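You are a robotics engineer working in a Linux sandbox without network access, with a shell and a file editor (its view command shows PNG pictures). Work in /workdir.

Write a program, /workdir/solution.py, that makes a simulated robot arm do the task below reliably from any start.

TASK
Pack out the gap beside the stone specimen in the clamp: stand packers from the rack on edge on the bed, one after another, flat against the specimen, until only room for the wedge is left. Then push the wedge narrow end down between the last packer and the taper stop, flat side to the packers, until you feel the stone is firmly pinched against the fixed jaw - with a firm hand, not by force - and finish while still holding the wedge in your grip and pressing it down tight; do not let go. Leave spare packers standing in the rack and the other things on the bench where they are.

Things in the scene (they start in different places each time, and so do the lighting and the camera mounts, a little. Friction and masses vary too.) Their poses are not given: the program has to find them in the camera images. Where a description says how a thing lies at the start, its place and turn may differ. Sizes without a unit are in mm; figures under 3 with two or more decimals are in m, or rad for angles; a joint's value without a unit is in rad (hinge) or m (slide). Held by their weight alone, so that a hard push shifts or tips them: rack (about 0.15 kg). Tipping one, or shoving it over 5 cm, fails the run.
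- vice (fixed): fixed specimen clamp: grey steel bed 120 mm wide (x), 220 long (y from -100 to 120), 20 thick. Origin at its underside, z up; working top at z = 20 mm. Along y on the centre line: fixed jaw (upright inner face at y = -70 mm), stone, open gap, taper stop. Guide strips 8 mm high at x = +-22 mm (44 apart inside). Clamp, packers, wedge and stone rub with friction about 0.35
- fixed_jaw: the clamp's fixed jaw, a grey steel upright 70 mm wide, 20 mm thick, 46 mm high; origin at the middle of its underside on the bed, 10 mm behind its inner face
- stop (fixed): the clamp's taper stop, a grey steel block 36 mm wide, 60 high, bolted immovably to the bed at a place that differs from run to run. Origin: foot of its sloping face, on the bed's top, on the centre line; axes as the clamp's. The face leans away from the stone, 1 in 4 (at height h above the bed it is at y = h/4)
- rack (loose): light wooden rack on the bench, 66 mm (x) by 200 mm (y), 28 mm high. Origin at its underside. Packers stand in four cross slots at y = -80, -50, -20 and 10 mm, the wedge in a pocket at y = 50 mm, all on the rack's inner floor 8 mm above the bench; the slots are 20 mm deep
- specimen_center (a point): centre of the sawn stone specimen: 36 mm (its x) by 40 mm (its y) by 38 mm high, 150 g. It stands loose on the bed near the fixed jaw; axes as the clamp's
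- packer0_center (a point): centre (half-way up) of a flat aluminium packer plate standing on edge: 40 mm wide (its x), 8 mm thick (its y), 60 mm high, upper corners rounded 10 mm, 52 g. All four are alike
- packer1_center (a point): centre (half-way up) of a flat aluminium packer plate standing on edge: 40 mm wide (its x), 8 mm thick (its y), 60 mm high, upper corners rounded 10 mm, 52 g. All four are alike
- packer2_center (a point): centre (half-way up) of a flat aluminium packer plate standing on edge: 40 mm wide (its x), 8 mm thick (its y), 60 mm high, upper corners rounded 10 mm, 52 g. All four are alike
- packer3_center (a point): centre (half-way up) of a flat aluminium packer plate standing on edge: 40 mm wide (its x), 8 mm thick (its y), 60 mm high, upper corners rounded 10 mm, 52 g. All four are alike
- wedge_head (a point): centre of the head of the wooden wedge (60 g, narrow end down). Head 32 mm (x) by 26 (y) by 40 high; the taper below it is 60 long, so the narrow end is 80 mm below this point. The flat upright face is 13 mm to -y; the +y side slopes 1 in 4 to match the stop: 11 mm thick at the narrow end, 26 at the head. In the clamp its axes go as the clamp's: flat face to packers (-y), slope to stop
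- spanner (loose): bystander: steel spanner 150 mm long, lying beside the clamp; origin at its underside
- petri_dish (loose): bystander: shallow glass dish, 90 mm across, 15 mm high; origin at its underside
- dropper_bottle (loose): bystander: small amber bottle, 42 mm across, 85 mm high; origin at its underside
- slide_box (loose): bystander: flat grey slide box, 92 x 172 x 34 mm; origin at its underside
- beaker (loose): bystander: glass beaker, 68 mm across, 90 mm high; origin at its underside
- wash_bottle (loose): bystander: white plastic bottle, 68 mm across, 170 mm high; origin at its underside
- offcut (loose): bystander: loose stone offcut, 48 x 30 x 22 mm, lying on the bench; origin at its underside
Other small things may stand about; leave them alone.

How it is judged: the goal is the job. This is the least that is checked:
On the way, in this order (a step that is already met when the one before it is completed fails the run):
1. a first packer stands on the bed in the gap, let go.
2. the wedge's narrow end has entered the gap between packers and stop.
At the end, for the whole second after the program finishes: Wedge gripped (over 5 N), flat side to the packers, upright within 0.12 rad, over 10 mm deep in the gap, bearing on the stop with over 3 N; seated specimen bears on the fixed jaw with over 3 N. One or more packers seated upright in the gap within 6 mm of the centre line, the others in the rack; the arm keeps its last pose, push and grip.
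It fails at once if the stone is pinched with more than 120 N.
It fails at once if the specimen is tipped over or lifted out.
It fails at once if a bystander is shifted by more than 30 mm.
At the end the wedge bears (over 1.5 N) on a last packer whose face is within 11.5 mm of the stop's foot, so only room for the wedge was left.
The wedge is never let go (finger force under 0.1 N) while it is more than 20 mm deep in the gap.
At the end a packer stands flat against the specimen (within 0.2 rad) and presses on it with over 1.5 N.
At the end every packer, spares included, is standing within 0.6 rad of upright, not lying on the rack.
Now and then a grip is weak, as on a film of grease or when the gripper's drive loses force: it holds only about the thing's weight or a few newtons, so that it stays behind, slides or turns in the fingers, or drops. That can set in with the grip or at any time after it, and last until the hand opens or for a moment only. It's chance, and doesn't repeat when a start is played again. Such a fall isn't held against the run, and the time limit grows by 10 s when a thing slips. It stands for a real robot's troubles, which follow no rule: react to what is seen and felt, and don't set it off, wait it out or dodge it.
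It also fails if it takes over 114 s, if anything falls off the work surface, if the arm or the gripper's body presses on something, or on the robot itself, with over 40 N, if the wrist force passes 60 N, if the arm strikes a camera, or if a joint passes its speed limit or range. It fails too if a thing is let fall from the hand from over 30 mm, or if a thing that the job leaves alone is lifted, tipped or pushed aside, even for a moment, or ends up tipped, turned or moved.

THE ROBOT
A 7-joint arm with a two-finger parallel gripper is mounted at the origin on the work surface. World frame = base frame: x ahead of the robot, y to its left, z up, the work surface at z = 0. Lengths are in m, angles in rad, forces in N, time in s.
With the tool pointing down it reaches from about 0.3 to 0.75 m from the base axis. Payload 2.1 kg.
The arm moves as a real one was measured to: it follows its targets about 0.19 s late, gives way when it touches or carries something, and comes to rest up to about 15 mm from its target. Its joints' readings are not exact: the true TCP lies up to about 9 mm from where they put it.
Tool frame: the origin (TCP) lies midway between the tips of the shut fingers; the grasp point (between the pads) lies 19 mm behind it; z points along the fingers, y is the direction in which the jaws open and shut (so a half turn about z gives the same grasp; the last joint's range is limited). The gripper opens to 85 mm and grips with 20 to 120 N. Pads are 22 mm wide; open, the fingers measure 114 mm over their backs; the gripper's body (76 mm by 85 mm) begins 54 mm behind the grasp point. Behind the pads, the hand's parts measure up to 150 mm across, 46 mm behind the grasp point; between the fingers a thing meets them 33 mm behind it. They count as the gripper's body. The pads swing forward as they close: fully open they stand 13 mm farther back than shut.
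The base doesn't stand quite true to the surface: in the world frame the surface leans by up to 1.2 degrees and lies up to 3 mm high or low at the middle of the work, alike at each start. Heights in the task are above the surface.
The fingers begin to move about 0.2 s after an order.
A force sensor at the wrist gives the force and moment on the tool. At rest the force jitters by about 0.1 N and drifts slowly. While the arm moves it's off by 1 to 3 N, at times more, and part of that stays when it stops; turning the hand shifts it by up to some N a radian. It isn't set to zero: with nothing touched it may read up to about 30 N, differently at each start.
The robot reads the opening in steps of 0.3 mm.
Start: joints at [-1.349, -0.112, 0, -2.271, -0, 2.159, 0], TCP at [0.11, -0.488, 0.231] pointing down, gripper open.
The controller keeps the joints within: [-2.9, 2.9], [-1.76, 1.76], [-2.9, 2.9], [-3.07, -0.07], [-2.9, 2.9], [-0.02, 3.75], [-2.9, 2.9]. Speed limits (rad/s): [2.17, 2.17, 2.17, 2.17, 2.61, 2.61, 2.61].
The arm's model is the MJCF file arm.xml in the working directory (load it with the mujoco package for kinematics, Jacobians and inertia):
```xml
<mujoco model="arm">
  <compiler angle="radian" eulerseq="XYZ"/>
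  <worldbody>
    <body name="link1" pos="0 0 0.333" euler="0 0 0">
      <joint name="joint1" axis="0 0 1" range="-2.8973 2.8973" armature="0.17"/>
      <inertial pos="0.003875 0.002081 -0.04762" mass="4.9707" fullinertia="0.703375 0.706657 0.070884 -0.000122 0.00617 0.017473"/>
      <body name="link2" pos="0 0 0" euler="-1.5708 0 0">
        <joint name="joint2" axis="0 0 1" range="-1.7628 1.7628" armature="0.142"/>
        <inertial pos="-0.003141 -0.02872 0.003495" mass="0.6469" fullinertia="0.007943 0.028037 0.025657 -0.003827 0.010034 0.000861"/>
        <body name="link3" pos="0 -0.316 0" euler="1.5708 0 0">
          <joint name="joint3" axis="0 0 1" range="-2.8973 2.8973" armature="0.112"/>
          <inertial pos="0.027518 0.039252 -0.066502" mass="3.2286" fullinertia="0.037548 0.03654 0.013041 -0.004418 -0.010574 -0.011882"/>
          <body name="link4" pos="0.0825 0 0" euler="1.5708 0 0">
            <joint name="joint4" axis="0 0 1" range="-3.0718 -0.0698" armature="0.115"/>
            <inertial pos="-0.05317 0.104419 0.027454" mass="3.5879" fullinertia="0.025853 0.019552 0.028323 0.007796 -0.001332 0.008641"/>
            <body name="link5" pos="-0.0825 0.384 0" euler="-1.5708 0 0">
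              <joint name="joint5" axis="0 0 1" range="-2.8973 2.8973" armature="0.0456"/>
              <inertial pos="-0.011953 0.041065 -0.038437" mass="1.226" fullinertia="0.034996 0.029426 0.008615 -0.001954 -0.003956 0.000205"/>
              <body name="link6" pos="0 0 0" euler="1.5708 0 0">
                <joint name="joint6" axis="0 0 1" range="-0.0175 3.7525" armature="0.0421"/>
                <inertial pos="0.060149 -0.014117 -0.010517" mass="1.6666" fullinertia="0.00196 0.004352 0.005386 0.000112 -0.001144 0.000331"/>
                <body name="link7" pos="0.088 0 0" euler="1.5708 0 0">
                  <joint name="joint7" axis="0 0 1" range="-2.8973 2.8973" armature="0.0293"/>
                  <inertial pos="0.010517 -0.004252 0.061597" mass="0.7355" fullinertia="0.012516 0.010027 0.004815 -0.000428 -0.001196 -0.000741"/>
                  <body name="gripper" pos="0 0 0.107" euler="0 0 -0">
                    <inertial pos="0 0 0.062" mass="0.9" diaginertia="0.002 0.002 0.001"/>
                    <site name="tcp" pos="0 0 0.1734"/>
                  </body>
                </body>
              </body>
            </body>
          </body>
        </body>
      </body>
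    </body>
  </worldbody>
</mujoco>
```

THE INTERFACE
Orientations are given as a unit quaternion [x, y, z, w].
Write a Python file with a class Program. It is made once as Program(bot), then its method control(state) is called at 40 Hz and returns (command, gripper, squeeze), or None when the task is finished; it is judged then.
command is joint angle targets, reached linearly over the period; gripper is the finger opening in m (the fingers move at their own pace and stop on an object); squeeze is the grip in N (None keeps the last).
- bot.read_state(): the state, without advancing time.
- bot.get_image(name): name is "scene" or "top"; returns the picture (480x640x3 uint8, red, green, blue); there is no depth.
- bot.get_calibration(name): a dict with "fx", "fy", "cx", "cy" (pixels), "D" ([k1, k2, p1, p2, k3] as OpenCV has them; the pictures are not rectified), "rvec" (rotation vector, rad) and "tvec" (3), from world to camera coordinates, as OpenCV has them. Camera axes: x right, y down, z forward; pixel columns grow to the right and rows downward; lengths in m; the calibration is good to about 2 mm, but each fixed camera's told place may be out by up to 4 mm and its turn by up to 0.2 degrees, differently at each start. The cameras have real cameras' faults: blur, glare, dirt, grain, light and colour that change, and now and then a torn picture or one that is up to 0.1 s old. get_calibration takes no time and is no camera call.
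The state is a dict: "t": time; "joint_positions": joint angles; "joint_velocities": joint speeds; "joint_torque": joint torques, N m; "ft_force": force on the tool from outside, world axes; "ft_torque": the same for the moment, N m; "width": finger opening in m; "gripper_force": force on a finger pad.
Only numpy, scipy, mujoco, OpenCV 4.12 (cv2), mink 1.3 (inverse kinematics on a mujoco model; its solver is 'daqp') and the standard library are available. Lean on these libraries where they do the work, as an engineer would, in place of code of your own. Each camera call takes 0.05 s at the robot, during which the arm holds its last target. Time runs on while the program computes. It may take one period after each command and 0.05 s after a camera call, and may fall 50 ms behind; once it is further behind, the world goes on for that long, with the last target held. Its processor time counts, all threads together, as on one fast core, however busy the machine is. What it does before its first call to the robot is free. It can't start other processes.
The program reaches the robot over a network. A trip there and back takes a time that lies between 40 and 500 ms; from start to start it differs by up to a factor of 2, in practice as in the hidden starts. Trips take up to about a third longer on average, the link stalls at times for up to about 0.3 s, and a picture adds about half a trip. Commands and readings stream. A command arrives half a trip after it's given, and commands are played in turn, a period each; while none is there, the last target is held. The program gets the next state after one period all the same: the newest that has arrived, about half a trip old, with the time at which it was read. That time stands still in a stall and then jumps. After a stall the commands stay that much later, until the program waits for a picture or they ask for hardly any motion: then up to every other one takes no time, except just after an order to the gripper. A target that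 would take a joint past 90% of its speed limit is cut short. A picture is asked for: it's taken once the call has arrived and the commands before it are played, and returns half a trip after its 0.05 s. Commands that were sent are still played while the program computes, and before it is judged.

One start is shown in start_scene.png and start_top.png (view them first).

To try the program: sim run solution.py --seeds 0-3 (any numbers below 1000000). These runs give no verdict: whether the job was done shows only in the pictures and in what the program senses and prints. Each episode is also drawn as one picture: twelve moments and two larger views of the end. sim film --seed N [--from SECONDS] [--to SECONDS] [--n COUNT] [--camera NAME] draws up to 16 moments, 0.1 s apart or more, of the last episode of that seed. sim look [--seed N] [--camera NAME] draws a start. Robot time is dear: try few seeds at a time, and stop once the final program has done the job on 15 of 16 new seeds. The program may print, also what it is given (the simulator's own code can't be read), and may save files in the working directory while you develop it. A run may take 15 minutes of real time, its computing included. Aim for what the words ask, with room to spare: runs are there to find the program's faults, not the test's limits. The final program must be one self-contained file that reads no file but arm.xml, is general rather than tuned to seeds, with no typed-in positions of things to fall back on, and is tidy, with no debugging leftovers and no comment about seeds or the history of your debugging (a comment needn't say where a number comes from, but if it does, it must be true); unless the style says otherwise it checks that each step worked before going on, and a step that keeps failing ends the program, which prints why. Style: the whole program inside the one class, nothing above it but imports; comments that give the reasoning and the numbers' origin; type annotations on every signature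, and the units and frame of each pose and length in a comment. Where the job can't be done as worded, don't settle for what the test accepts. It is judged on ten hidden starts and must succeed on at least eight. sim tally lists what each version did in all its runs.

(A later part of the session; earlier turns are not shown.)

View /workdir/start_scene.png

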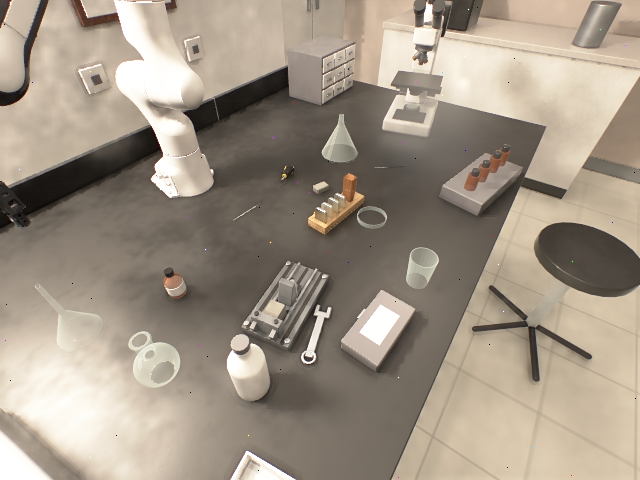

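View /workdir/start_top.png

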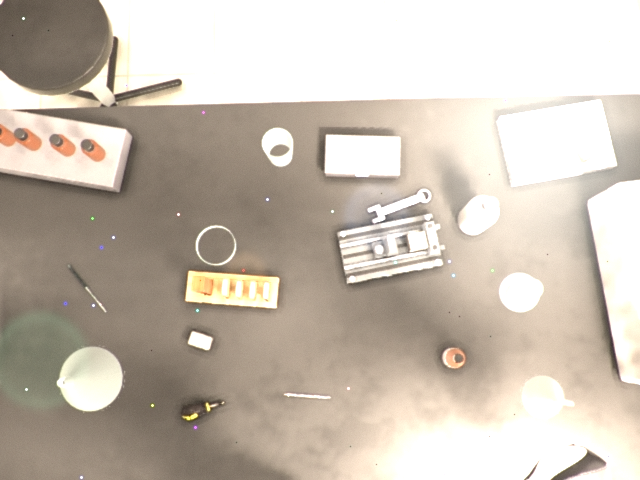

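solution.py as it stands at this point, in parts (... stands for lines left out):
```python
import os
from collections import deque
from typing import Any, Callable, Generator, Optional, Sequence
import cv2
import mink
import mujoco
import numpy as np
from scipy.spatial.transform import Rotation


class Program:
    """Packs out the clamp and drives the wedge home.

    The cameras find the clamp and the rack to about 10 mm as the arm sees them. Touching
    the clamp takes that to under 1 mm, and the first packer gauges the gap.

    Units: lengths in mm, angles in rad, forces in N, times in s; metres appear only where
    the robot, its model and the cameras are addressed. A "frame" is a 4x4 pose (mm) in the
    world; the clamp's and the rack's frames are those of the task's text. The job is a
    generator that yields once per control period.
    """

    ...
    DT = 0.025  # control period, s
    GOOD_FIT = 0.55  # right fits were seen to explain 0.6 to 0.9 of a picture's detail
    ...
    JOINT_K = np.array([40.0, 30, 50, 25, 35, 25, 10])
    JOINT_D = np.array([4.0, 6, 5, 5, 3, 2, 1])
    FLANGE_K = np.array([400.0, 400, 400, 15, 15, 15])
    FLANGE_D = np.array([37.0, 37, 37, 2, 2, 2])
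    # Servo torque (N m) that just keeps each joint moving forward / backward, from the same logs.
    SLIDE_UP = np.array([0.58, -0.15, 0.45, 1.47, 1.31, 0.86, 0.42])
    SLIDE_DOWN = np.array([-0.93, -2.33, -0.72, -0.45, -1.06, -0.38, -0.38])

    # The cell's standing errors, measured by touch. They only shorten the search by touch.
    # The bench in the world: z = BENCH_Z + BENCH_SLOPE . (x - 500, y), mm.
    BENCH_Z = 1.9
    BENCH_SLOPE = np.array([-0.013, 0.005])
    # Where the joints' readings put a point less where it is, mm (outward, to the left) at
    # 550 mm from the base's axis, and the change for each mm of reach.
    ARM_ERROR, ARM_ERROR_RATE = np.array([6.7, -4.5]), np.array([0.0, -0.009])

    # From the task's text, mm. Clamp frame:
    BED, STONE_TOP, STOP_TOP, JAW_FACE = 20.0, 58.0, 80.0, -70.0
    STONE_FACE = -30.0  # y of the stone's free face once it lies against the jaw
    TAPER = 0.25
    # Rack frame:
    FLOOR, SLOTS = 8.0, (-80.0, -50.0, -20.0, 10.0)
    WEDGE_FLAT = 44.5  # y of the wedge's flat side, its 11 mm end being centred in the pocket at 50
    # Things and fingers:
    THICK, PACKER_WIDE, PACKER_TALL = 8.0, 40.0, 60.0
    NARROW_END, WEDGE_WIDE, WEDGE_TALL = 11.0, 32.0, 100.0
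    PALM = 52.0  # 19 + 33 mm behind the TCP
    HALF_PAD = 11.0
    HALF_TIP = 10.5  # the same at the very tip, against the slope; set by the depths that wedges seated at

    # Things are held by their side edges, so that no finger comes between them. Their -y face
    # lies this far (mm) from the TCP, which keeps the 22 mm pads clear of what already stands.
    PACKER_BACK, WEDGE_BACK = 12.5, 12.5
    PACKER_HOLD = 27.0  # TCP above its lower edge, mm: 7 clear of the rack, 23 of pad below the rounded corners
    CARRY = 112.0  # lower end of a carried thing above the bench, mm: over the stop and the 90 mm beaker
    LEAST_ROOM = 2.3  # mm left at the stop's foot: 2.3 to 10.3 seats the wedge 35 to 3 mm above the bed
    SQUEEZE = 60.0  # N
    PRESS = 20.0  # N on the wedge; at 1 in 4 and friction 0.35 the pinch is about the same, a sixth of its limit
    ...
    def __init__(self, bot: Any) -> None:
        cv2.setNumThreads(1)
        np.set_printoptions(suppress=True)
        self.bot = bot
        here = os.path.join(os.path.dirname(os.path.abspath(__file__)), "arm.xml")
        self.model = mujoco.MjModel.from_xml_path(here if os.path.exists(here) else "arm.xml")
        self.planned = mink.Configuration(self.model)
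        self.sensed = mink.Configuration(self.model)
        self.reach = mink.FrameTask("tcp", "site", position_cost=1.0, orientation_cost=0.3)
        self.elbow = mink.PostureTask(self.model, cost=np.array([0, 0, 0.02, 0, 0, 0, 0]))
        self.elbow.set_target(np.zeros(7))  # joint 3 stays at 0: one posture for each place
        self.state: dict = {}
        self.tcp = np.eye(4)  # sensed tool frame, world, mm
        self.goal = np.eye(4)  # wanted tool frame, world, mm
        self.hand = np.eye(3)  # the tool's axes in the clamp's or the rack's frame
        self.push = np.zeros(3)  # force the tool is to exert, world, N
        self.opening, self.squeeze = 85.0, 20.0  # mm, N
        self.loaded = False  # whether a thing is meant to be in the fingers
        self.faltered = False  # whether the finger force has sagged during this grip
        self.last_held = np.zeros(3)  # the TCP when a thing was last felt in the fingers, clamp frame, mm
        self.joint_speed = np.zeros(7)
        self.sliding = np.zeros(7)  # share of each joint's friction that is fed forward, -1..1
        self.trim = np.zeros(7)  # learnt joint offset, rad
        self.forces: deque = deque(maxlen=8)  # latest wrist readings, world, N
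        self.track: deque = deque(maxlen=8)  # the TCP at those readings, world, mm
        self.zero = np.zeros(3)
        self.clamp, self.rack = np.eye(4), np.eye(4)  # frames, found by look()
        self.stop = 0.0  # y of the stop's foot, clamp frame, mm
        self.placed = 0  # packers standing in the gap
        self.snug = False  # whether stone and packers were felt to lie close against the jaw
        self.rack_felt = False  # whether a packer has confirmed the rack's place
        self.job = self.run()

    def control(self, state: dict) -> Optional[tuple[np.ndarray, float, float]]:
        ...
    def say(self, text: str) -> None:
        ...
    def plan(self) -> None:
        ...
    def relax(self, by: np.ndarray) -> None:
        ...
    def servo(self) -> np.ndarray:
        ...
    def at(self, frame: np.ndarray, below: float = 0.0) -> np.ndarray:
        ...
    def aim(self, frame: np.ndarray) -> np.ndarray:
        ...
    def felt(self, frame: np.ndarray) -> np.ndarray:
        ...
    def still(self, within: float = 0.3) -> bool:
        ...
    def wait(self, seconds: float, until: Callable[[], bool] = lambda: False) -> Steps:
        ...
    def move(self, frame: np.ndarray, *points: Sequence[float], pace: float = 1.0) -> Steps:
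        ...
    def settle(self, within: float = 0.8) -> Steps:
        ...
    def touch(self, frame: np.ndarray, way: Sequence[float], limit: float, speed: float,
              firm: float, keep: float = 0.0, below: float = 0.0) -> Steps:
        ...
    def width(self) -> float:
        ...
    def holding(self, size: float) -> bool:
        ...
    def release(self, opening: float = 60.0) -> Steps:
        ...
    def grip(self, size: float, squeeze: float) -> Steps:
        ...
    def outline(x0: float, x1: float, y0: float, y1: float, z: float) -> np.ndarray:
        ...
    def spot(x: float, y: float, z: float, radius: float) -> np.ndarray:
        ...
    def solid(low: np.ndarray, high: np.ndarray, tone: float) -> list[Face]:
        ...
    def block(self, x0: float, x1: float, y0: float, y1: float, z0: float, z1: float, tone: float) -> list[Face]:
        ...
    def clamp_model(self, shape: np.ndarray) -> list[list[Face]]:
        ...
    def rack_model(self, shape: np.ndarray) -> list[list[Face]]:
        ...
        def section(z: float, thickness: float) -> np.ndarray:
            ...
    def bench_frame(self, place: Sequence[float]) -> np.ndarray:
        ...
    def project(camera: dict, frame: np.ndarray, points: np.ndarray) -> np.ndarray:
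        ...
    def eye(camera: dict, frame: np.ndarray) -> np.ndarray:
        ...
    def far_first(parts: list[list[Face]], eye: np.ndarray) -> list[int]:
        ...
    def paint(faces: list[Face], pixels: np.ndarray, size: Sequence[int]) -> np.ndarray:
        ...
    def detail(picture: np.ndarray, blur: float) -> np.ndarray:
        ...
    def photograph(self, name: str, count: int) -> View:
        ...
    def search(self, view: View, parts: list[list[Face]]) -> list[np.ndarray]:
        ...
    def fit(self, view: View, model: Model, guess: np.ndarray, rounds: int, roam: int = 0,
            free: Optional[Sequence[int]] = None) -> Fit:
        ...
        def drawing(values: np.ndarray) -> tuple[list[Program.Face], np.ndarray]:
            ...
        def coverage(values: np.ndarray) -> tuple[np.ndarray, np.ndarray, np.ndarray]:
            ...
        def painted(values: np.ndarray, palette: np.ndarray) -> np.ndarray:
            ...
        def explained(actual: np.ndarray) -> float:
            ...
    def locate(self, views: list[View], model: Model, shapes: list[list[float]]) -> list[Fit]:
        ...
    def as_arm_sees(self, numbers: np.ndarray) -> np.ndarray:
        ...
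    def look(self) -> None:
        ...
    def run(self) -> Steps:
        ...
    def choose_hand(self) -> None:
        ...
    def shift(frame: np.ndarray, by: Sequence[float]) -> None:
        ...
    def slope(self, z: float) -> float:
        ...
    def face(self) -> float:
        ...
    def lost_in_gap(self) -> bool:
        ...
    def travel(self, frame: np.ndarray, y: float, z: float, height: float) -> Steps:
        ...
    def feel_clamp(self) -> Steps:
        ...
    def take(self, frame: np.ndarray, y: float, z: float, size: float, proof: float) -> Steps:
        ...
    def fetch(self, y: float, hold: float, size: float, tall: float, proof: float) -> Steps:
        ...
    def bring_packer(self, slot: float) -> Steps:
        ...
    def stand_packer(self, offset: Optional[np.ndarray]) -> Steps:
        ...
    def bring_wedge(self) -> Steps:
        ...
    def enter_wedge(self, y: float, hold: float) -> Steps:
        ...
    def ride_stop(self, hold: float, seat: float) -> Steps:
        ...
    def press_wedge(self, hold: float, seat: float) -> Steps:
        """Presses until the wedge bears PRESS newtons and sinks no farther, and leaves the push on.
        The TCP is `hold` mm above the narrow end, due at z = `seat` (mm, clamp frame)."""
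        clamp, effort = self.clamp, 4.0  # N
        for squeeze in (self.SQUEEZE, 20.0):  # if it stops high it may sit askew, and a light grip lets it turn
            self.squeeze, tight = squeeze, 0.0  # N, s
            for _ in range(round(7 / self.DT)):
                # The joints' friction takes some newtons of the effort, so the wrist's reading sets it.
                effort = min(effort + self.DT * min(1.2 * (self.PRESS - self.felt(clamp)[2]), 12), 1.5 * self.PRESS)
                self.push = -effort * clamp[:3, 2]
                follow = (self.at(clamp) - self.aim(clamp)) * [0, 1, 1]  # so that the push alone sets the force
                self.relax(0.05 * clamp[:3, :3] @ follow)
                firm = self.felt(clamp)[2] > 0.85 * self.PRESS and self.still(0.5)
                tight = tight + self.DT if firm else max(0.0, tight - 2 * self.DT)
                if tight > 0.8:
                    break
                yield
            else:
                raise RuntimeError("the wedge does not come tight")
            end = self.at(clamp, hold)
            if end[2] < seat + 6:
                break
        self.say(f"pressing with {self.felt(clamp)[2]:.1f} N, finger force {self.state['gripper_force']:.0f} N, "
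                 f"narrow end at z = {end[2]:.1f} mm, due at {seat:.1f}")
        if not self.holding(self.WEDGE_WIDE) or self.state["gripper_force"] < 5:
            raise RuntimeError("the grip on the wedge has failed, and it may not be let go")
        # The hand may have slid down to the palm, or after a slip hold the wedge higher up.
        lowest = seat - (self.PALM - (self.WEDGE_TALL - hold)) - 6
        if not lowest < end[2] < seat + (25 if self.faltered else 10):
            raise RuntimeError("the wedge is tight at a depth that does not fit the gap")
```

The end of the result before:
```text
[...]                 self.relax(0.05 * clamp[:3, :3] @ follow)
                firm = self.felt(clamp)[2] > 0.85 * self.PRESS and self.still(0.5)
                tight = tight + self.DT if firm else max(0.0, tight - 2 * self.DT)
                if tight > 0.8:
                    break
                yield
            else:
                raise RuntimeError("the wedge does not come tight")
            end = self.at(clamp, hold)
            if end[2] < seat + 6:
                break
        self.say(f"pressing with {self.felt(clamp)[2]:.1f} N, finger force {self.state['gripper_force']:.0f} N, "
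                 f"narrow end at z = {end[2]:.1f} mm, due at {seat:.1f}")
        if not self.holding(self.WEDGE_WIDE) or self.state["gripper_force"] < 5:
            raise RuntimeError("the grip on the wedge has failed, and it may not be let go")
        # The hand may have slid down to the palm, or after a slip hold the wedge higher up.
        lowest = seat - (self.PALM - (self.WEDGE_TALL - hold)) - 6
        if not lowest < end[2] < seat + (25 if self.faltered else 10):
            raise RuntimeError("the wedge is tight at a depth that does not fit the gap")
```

```bash
cd /workdir && python - <<'E'
s=open('solution.py').read()
def r(a,b):
    global s
    assert s.count(a)==1,a
    s=s.replace(a,b)
r("""    The cameras find the clamp and the rack to about 10 mm as the arm sees them. Touching
    the clamp takes that to under 1 mm, and the first packer gauges the gap.
""","""    The cameras find the clamp and the rack to a few mm. Touching the clamp with the bare
    fingers takes that to about 1 mm and gauges the gap; the first packer, once it stands,
    confirms the rack's place. Every grip is proved before the thing is lifted.
""")
r("""    # The cell's standing errors, measured by touch. They only shorten the search by touch.
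""","""    # The cell's standing errors, measured by touch. They start the search by touch close to
    # the clamp, and carry what is felt there over to the rack.
""")
r("""    # Where the joints' readings put a point less where it is, mm (outward, to the left) at
    # 550 mm from the base's axis, and the change for each mm of reach.
""","""    # The TCP's place by the joints' readings minus its true place, mm (outward, to the left),
    # at 550 mm from the base's axis, and how that changes for each mm of reach.
""")
r("""    PALM = 52.0  # 19 + 33 mm behind the TCP
    HALF_PAD = 11.0
""","""    PALM = 52.0  # 19 + 33 mm behind the TCP
    HALF_PAD = 11.0  # half a pad's width
""")
r("self.joint_speed = np.zeros(7)\n        self.sliding","self.joint_speed = np.zeros(7)  # as planned, rad/s\n        self.sliding")
r("self.zero = np.zeros(3)\n","self.zero = np.zeros(3)  # wrist reading with nothing touched, world, N\n")
r("# frames, found by look()","# frames (world, mm), found by look()")
r("""        # The hand may have slid down to the palm, or after a slip hold the wedge higher up.
        lowest = seat - (self.PALM - (self.WEDGE_TALL - hold)) - 6
        if not lowest < end[2] < seat + (25 if self.faltered else 10):
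            raise RuntimeError("the wedge is tight at a depth that does not fit the gap")""",
"""        # The hand may have slid down until its palm met the wedge, which a trial found to be 8 mm
        # beyond PALM. An error of 1.5 mm in the gap is 6 mm in depth.
        lowest = seat - (self.PALM + 8 - (self.WEDGE_TALL - hold)) - 6
        if not lowest < end[2] < seat + 10:
            raise RuntimeError("the wedge is tight at a depth that does not fit the gap: it has slid or sits askew")""")
open('solution.py','w').write(s)
E
export OMP_NUM_THREADS=1 OPENBLAS_NUM_THREADS=1; timeout 900 python dev/mock.py "[(s,None) for s in range(6)]" f 2>&1 | tail -40
```

```text
(0, None) ok gap 28.8 t 77 peak 21 pinch 14 tilts [0.   0.   0.   0.   0.04] 
(1, None) ok gap 25.2 t 62 peak 22 pinch 20 tilts [0.   0.   0.   0.   0.02] 
(2, None) ok gap 28.9 t 71 peak 20 pinch 14 tilts [0.   0.   0.   0.   0.05] 
(3, None) ok gap 28.5 t 67 peak 20 pinch 16 tilts [0.   0.   0.   0.   0.04] 
(4, None) ok gap 30.3 t 78 peak 20 pinch 14 tilts [0.   0.   0.   0.   0.03] 
(5, None) ok gap 32.3 t 79 peak 23 pinch 25 tilts [0.01 0.01 0.   0.   0.01] 
0 of 6 failed
```

```bash
cd /workdir && sim run solution.py --seeds 200-203 2>&1 | tail -80
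```

```text
seed 200: ran (51.07 s, 1.99 s of it while the program computed)
  peaks (forces smoothed over 0.04 s; joint_speed as a share of its limit): {'wrist_N': 20.54, 'joint_speed': 0.57}
  printed:
       0.0 s  clamp at [ 557.96 -192.37    0.2 ], rack at [441.75 281.92  -0.15], gap 15.2 mm
      16.9 s  clamp felt [2.5 3.5 0.2] mm from where it was seen
      16.9 s  gap 15.4 mm by touch: 1 packer(s)
      31.5 s  packer 1 stands, [ 0.2 -0.4  0.4] mm from the expected place
      49.6 s  pressing with 21.0 N, finger force 62 N, narrow end at z = 33.9 mm, due at 34.4
      49.6 s  done: the stone is pinched
seed 201: ran (65.34 s, 1.79 s of it while the program computed)
  peaks (forces smoothed over 0.04 s; joint_speed as a share of its limit): {'wrist_N': 20.94, 'joint_speed': 0.56}
  printed:
       0.0 s  clamp at [ 605.44 -179.26    0.06], rack at [413.29 279.58  -0.3 ], gap 23.5 mm
      17.8 s  clamp felt [-0.8 -1.3  0.3] mm from where it was seen
      17.8 s  gap 23.5 mm by touch: 2 packer(s)
      32.2 s  packer 1 stands, [ 0.1 -0.6  0.5] mm from the expected place
      45.9 s  packer 2 stands, [ 0.   0.3 -0.1] mm from the expected place
      63.9 s  pressing with 21.0 N, finger force 62 N, narrow end at z = 34.0 mm, due at 33.8
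      63.9 s  done: the stone is pinched
seed 202: ran (64.46 s, 2.03 s of it while the program computed)
  peaks (forces smoothed over 0.04 s; joint_speed as a share of its limit): {'wrist_N': 22.12, 'joint_speed': 0.54}
  printed:
       0.0 s  clamp at [ 563.75 -147.43    0.13], rack at [576.11 202.4   -0.09], gap 22.3 mm
      17.9 s  clamp felt [-1.4  1.   0.2] mm from where it was seen
      17.9 s  gap 21.9 mm by touch: 2 packer(s)
      31.2 s  packer 1 stands, [-0.2 -1.7  0.6] mm from the expected place
      44.1 s  packer 2 stands, [-0.1  0.2  0.4] mm from the expected place
      49.2 s  weak grip (slid -0.0 mm, finger force 10 N): gripping again
      62.8 s  pressing with 21.3 N, finger force 64 N, narrow end at z = 39.8 mm, due at 40.3
      62.8 s  done: the stone is pinched
seed 203: ran (49.09 s, 1.87 s of it while the program computed)
  peaks (forces smoothed over 0.04 s; joint_speed as a share of its limit): {'wrist_N': 21.31, 'joint_speed': 0.67}
  printed:
       0.0 s  clamp at [425.02 -44.16  -0.09], rack at [644.09 180.06   0.13], gap 15.8 mm
      16.7 s  clamp felt [-0.8 -2.7 -0.1] mm from where it was seen
      16.7 s  gap 16.7 mm by touch: 1 packer(s)
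      30.4 s  packer 1 stands, [0.8 1.6 0.2] mm from the expected place
      47.5 s  pressing with 21.1 N, finger force 63 N, narrow end at z = 29.2 mm, due at 29.2
      47.5 s  done: the stone is pinched
seed 200 drawn, picture: /workdir/pics/film_68_200.png
seed 201 drawn, picture: /workdir/pics/film_68_201.png
seed 202 drawn, picture: /workdir/pics/film_68_202.png
seed 203 drawn, picture: /workdir/pics/film_68_203.png
4 run
```

View /workdir/pics/film_68_200.png

View /workdir/pics/film_68_201.png

View /workdir/pics/film_68_202.png

View /workdir/pics/film_68_203.png

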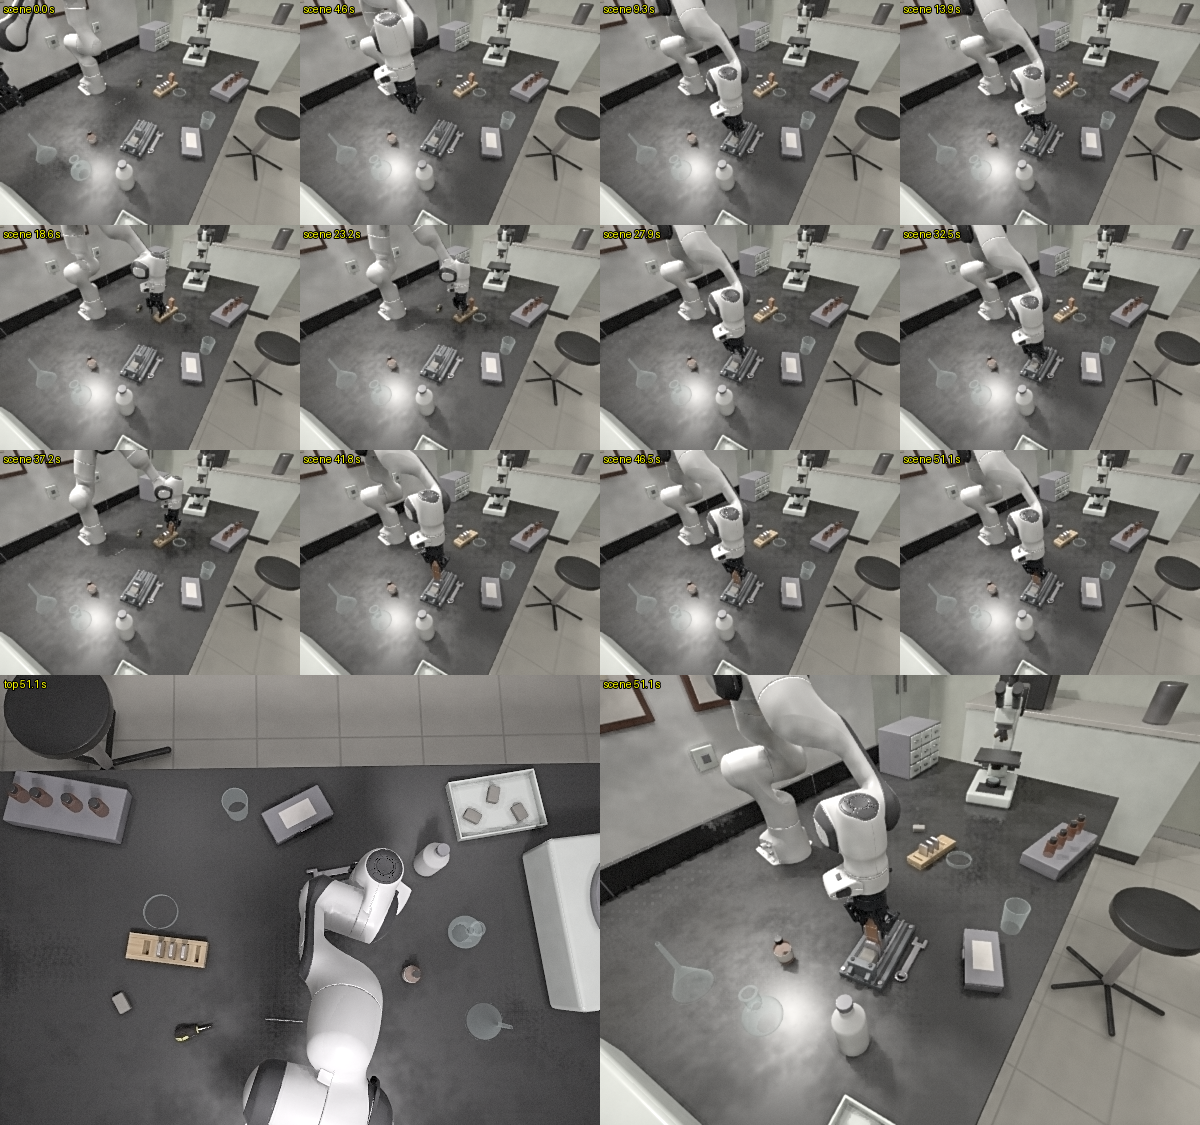

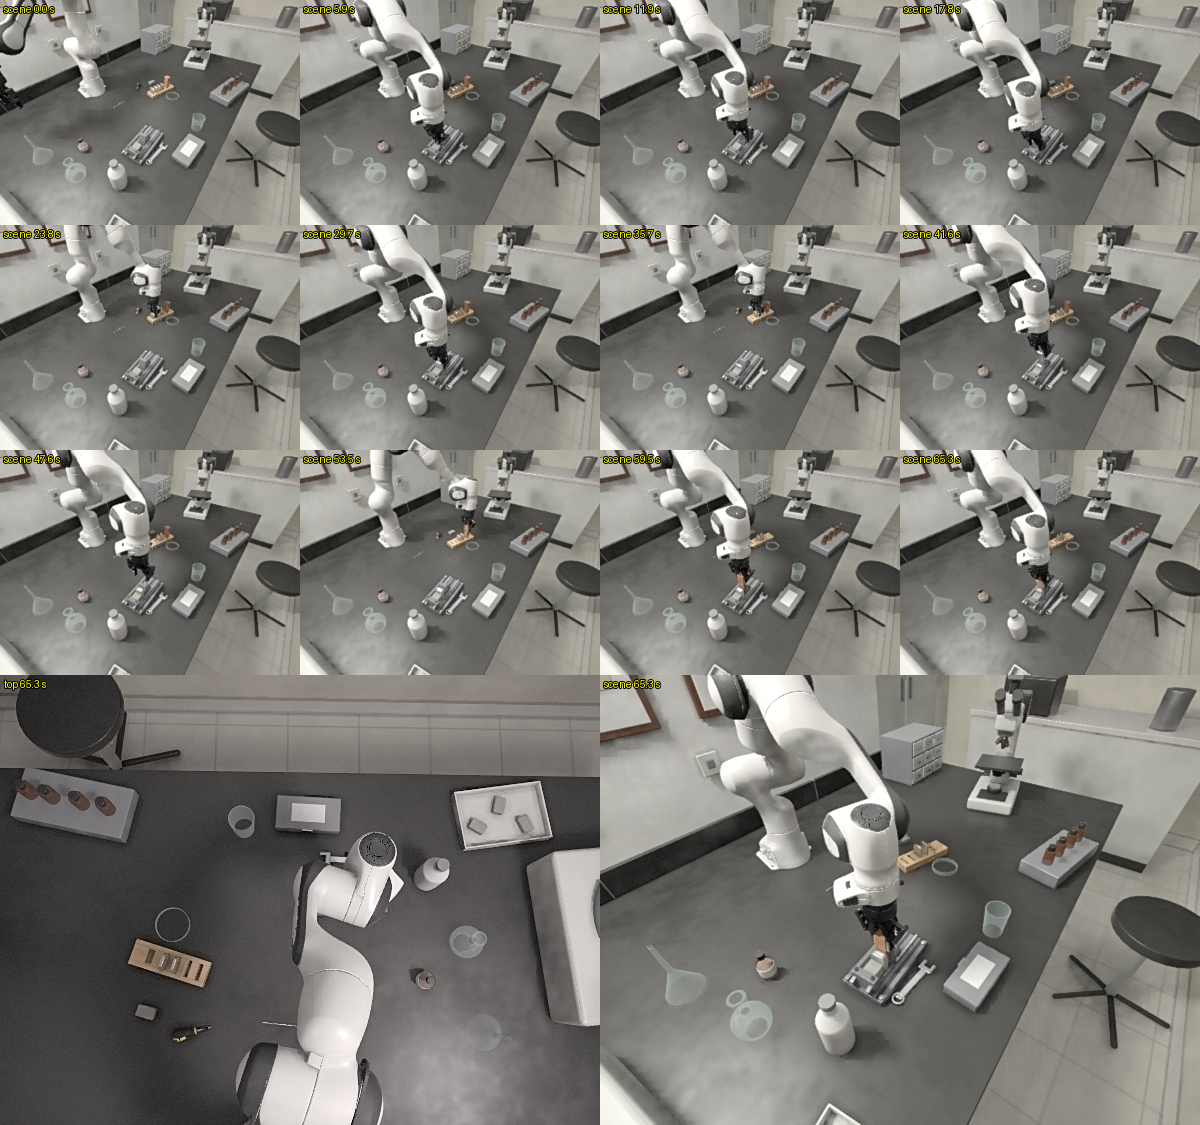

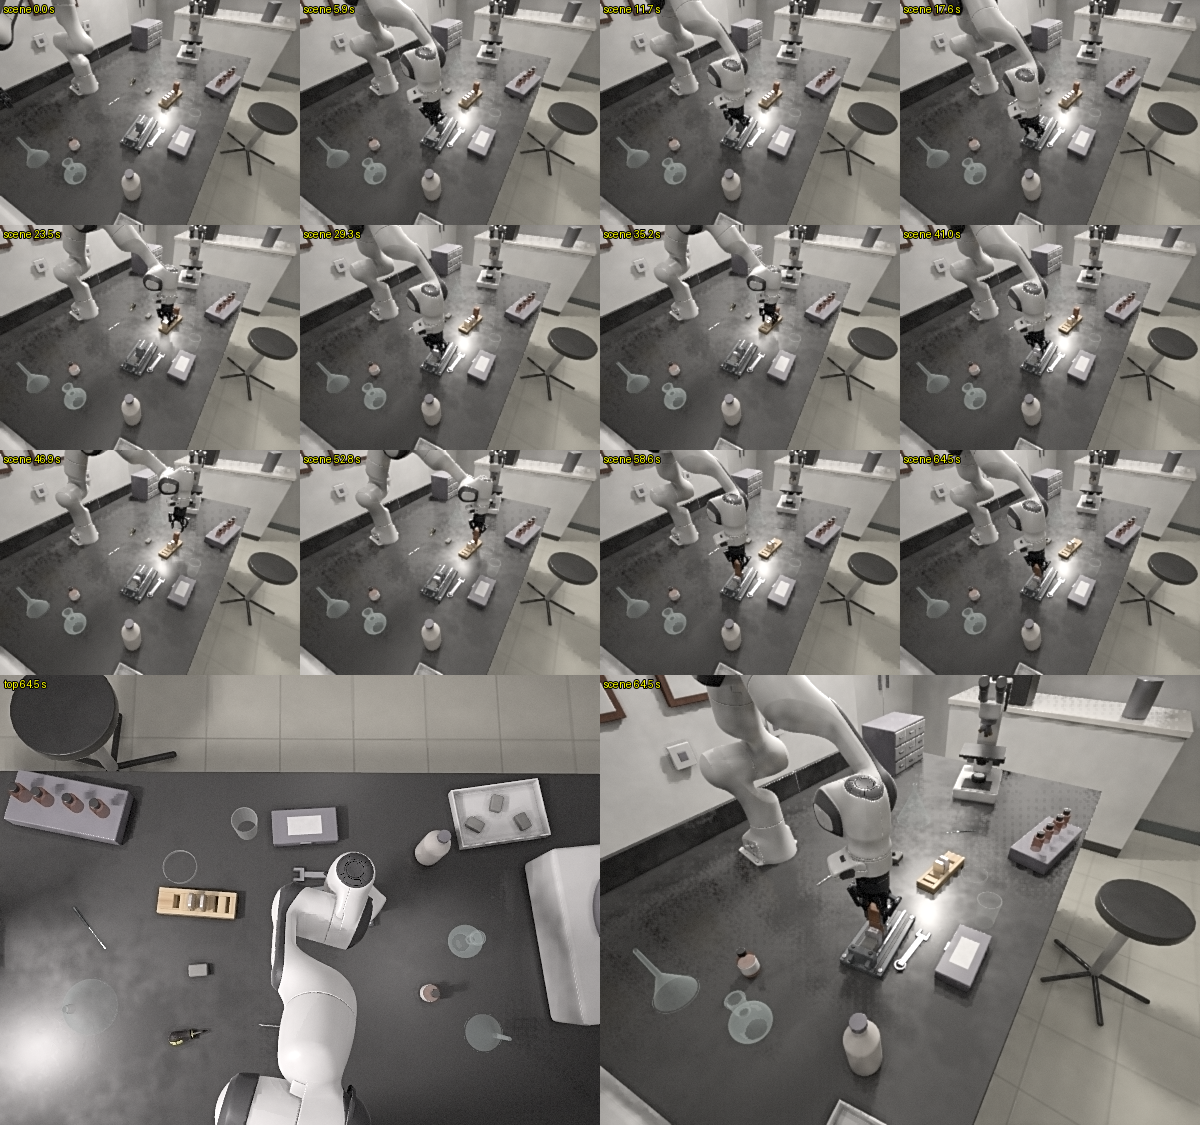

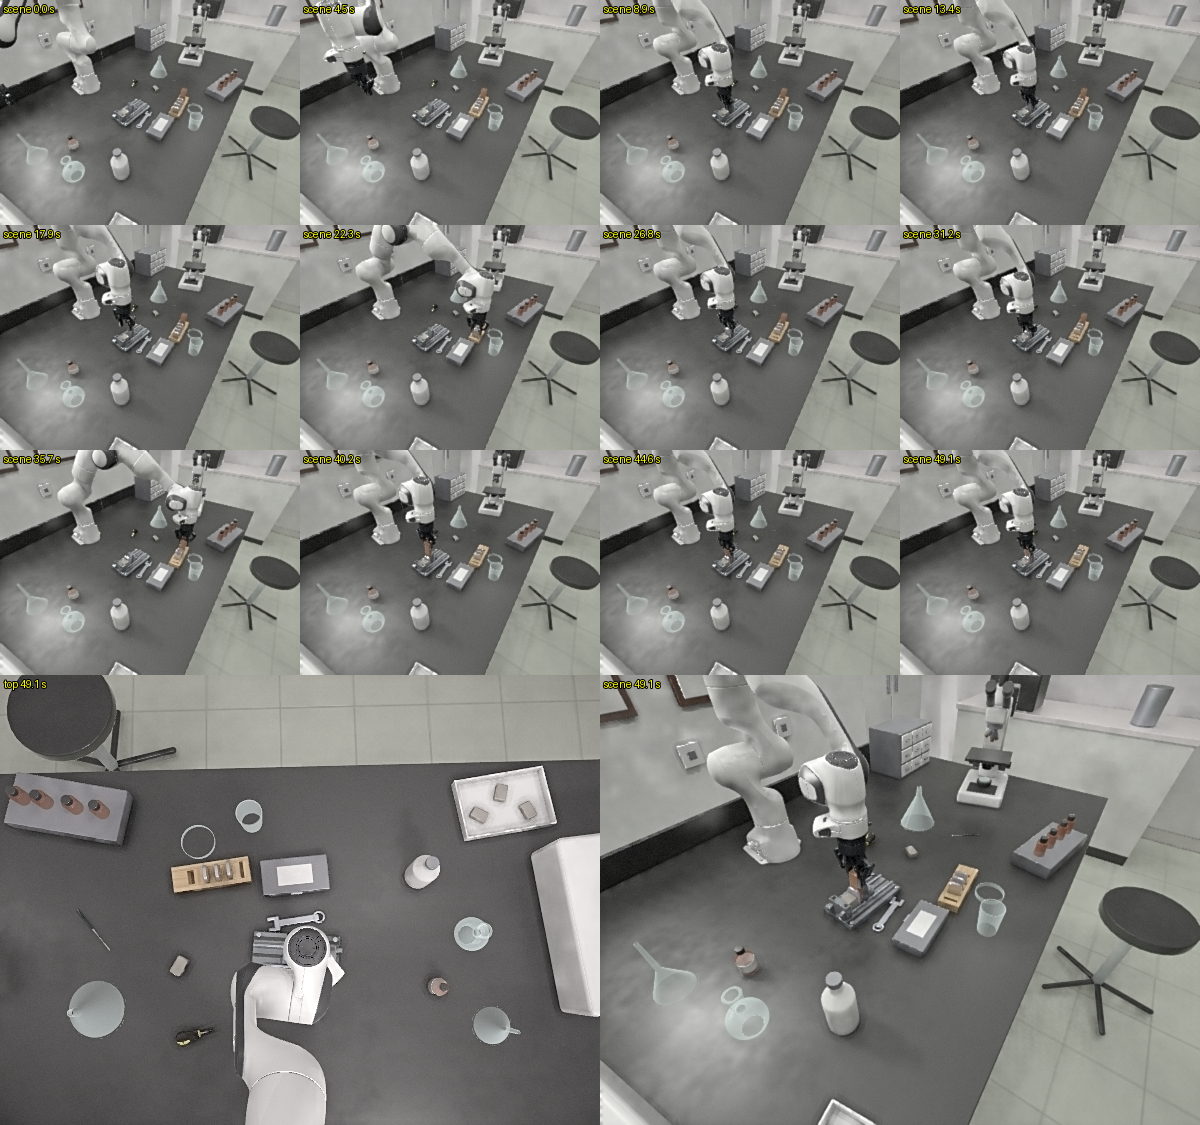

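```bash
cd /workdir && sim run solution.py --seeds 204-207 2>&1 | tail -80
```

```text
seed 204: ran (50.16 s, 2.14 s of it while the program computed)
  peaks (forces smoothed over 0.04 s; joint_speed as a share of its limit): {'wrist_N': 20.49, 'joint_speed': 0.61}
  printed:
       0.0 s  clamp at [ 570.11 -154.73   -0.19], rack at [560.6  154.45  -0.18], gap 17.1 mm
      18.1 s  clamp felt [-2.8  3.3  0.2] mm from where it was seen
      18.1 s  gap 17.1 mm by touch: 1 packer(s)
      31.4 s  packer 1 stands, [-0.  -1.1  0.3] mm from the expected place
      48.6 s  pressing with 20.6 N, finger force 62 N, narrow end at z = 27.8 mm, due at 27.7
      48.6 s  done: the stone is pinched
seed 205: ran (52.98 s, 1.87 s of it while the program computed)
  peaks (forces smoothed over 0.04 s; joint_speed as a share of its limit): {'wrist_N': 21.94, 'joint_speed': 0.63}
  printed:
       0.0 s  clamp at [ 548.67 -166.53   -0.22], rack at [671.83 226.07   0.22], gap 15.2 mm
      16.6 s  clamp felt [-0.7 -2.3  0.1] mm from where it was seen
      16.6 s  gap 15.7 mm by touch: 1 packer(s)
      30.8 s  packer 1 stands, [ 0.3 -0.1 -0.1] mm from the expected place
      36.5 s  weak grip (slid -0.1 mm, finger force 33 N): gripping again
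      51.2 s  pressing with 20.6 N, finger force 64 N, narrow end at z = 32.1 mm, due at 33.2
      51.2 s  done: the stone is pinched
seed 206: ran (55.35 s, 1.47 s of it while the program computed)
  peaks (forces smoothed over 0.04 s; joint_speed as a share of its limit): {'wrist_N': 22.54, 'joint_speed': 0.62}
  printed:
       0.0 s  clamp at [ 557.55 -277.03    0.34], rack at [621.47 267.13  -0.28], gap 15.5 mm
      18.2 s  clamp felt [ 0.2 -1.1  0.4] mm from where it was seen
      18.2 s  gap 16.6 mm by touch: 1 packer(s)
      32.7 s  packer 1 stands, [ 0.3 -2.6  1. ] mm from the expected place
      38.7 s  weak grip (slid -0.1 mm, finger force 25 N): gripping again
      53.8 s  pressing with 22.8 N, finger force 64 N, narrow end at z = 27.8 mm, due at 29.7
      53.8 s  done: the stone is pinched
seed 207: ran (61.85 s, 1.96 s of it while the program computed)
  peaks (forces smoothed over 0.04 s; joint_speed as a share of its limit): {'wrist_N': 20.27, 'joint_speed': 0.57}
  printed:
       0.0 s  clamp at [ 462.83 -212.43   -0.07], rack at [462.65 270.51   0.26], gap 20.7 mm
      16.4 s  clamp felt [ 3.3  0.3 -0. ] mm from where it was seen
      16.4 s  gap 21.2 mm by touch: 2 packer(s)
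      30.1 s  packer 1 stands, [ 0.2 -0.2  0.2] mm from the expected place
      44.0 s  packer 2 stands, [ 0.2 -0.1 -0.1] mm from the expected place
      60.3 s  pressing with 20.1 N, finger force 62 N, narrow end at z = 42.8 mm, due at 43.1
      60.3 s  done: the stone is pinched
seed 204 drawn, picture: /workdir/pics/film_72_204.png
seed 205 drawn, picture: /workdir/pics/film_72_205.png
seed 206 drawn, picture: /workdir/pics/film_72_206.png
seed 207 drawn, picture: /workdir/pics/film_72_207.png
4 run
```

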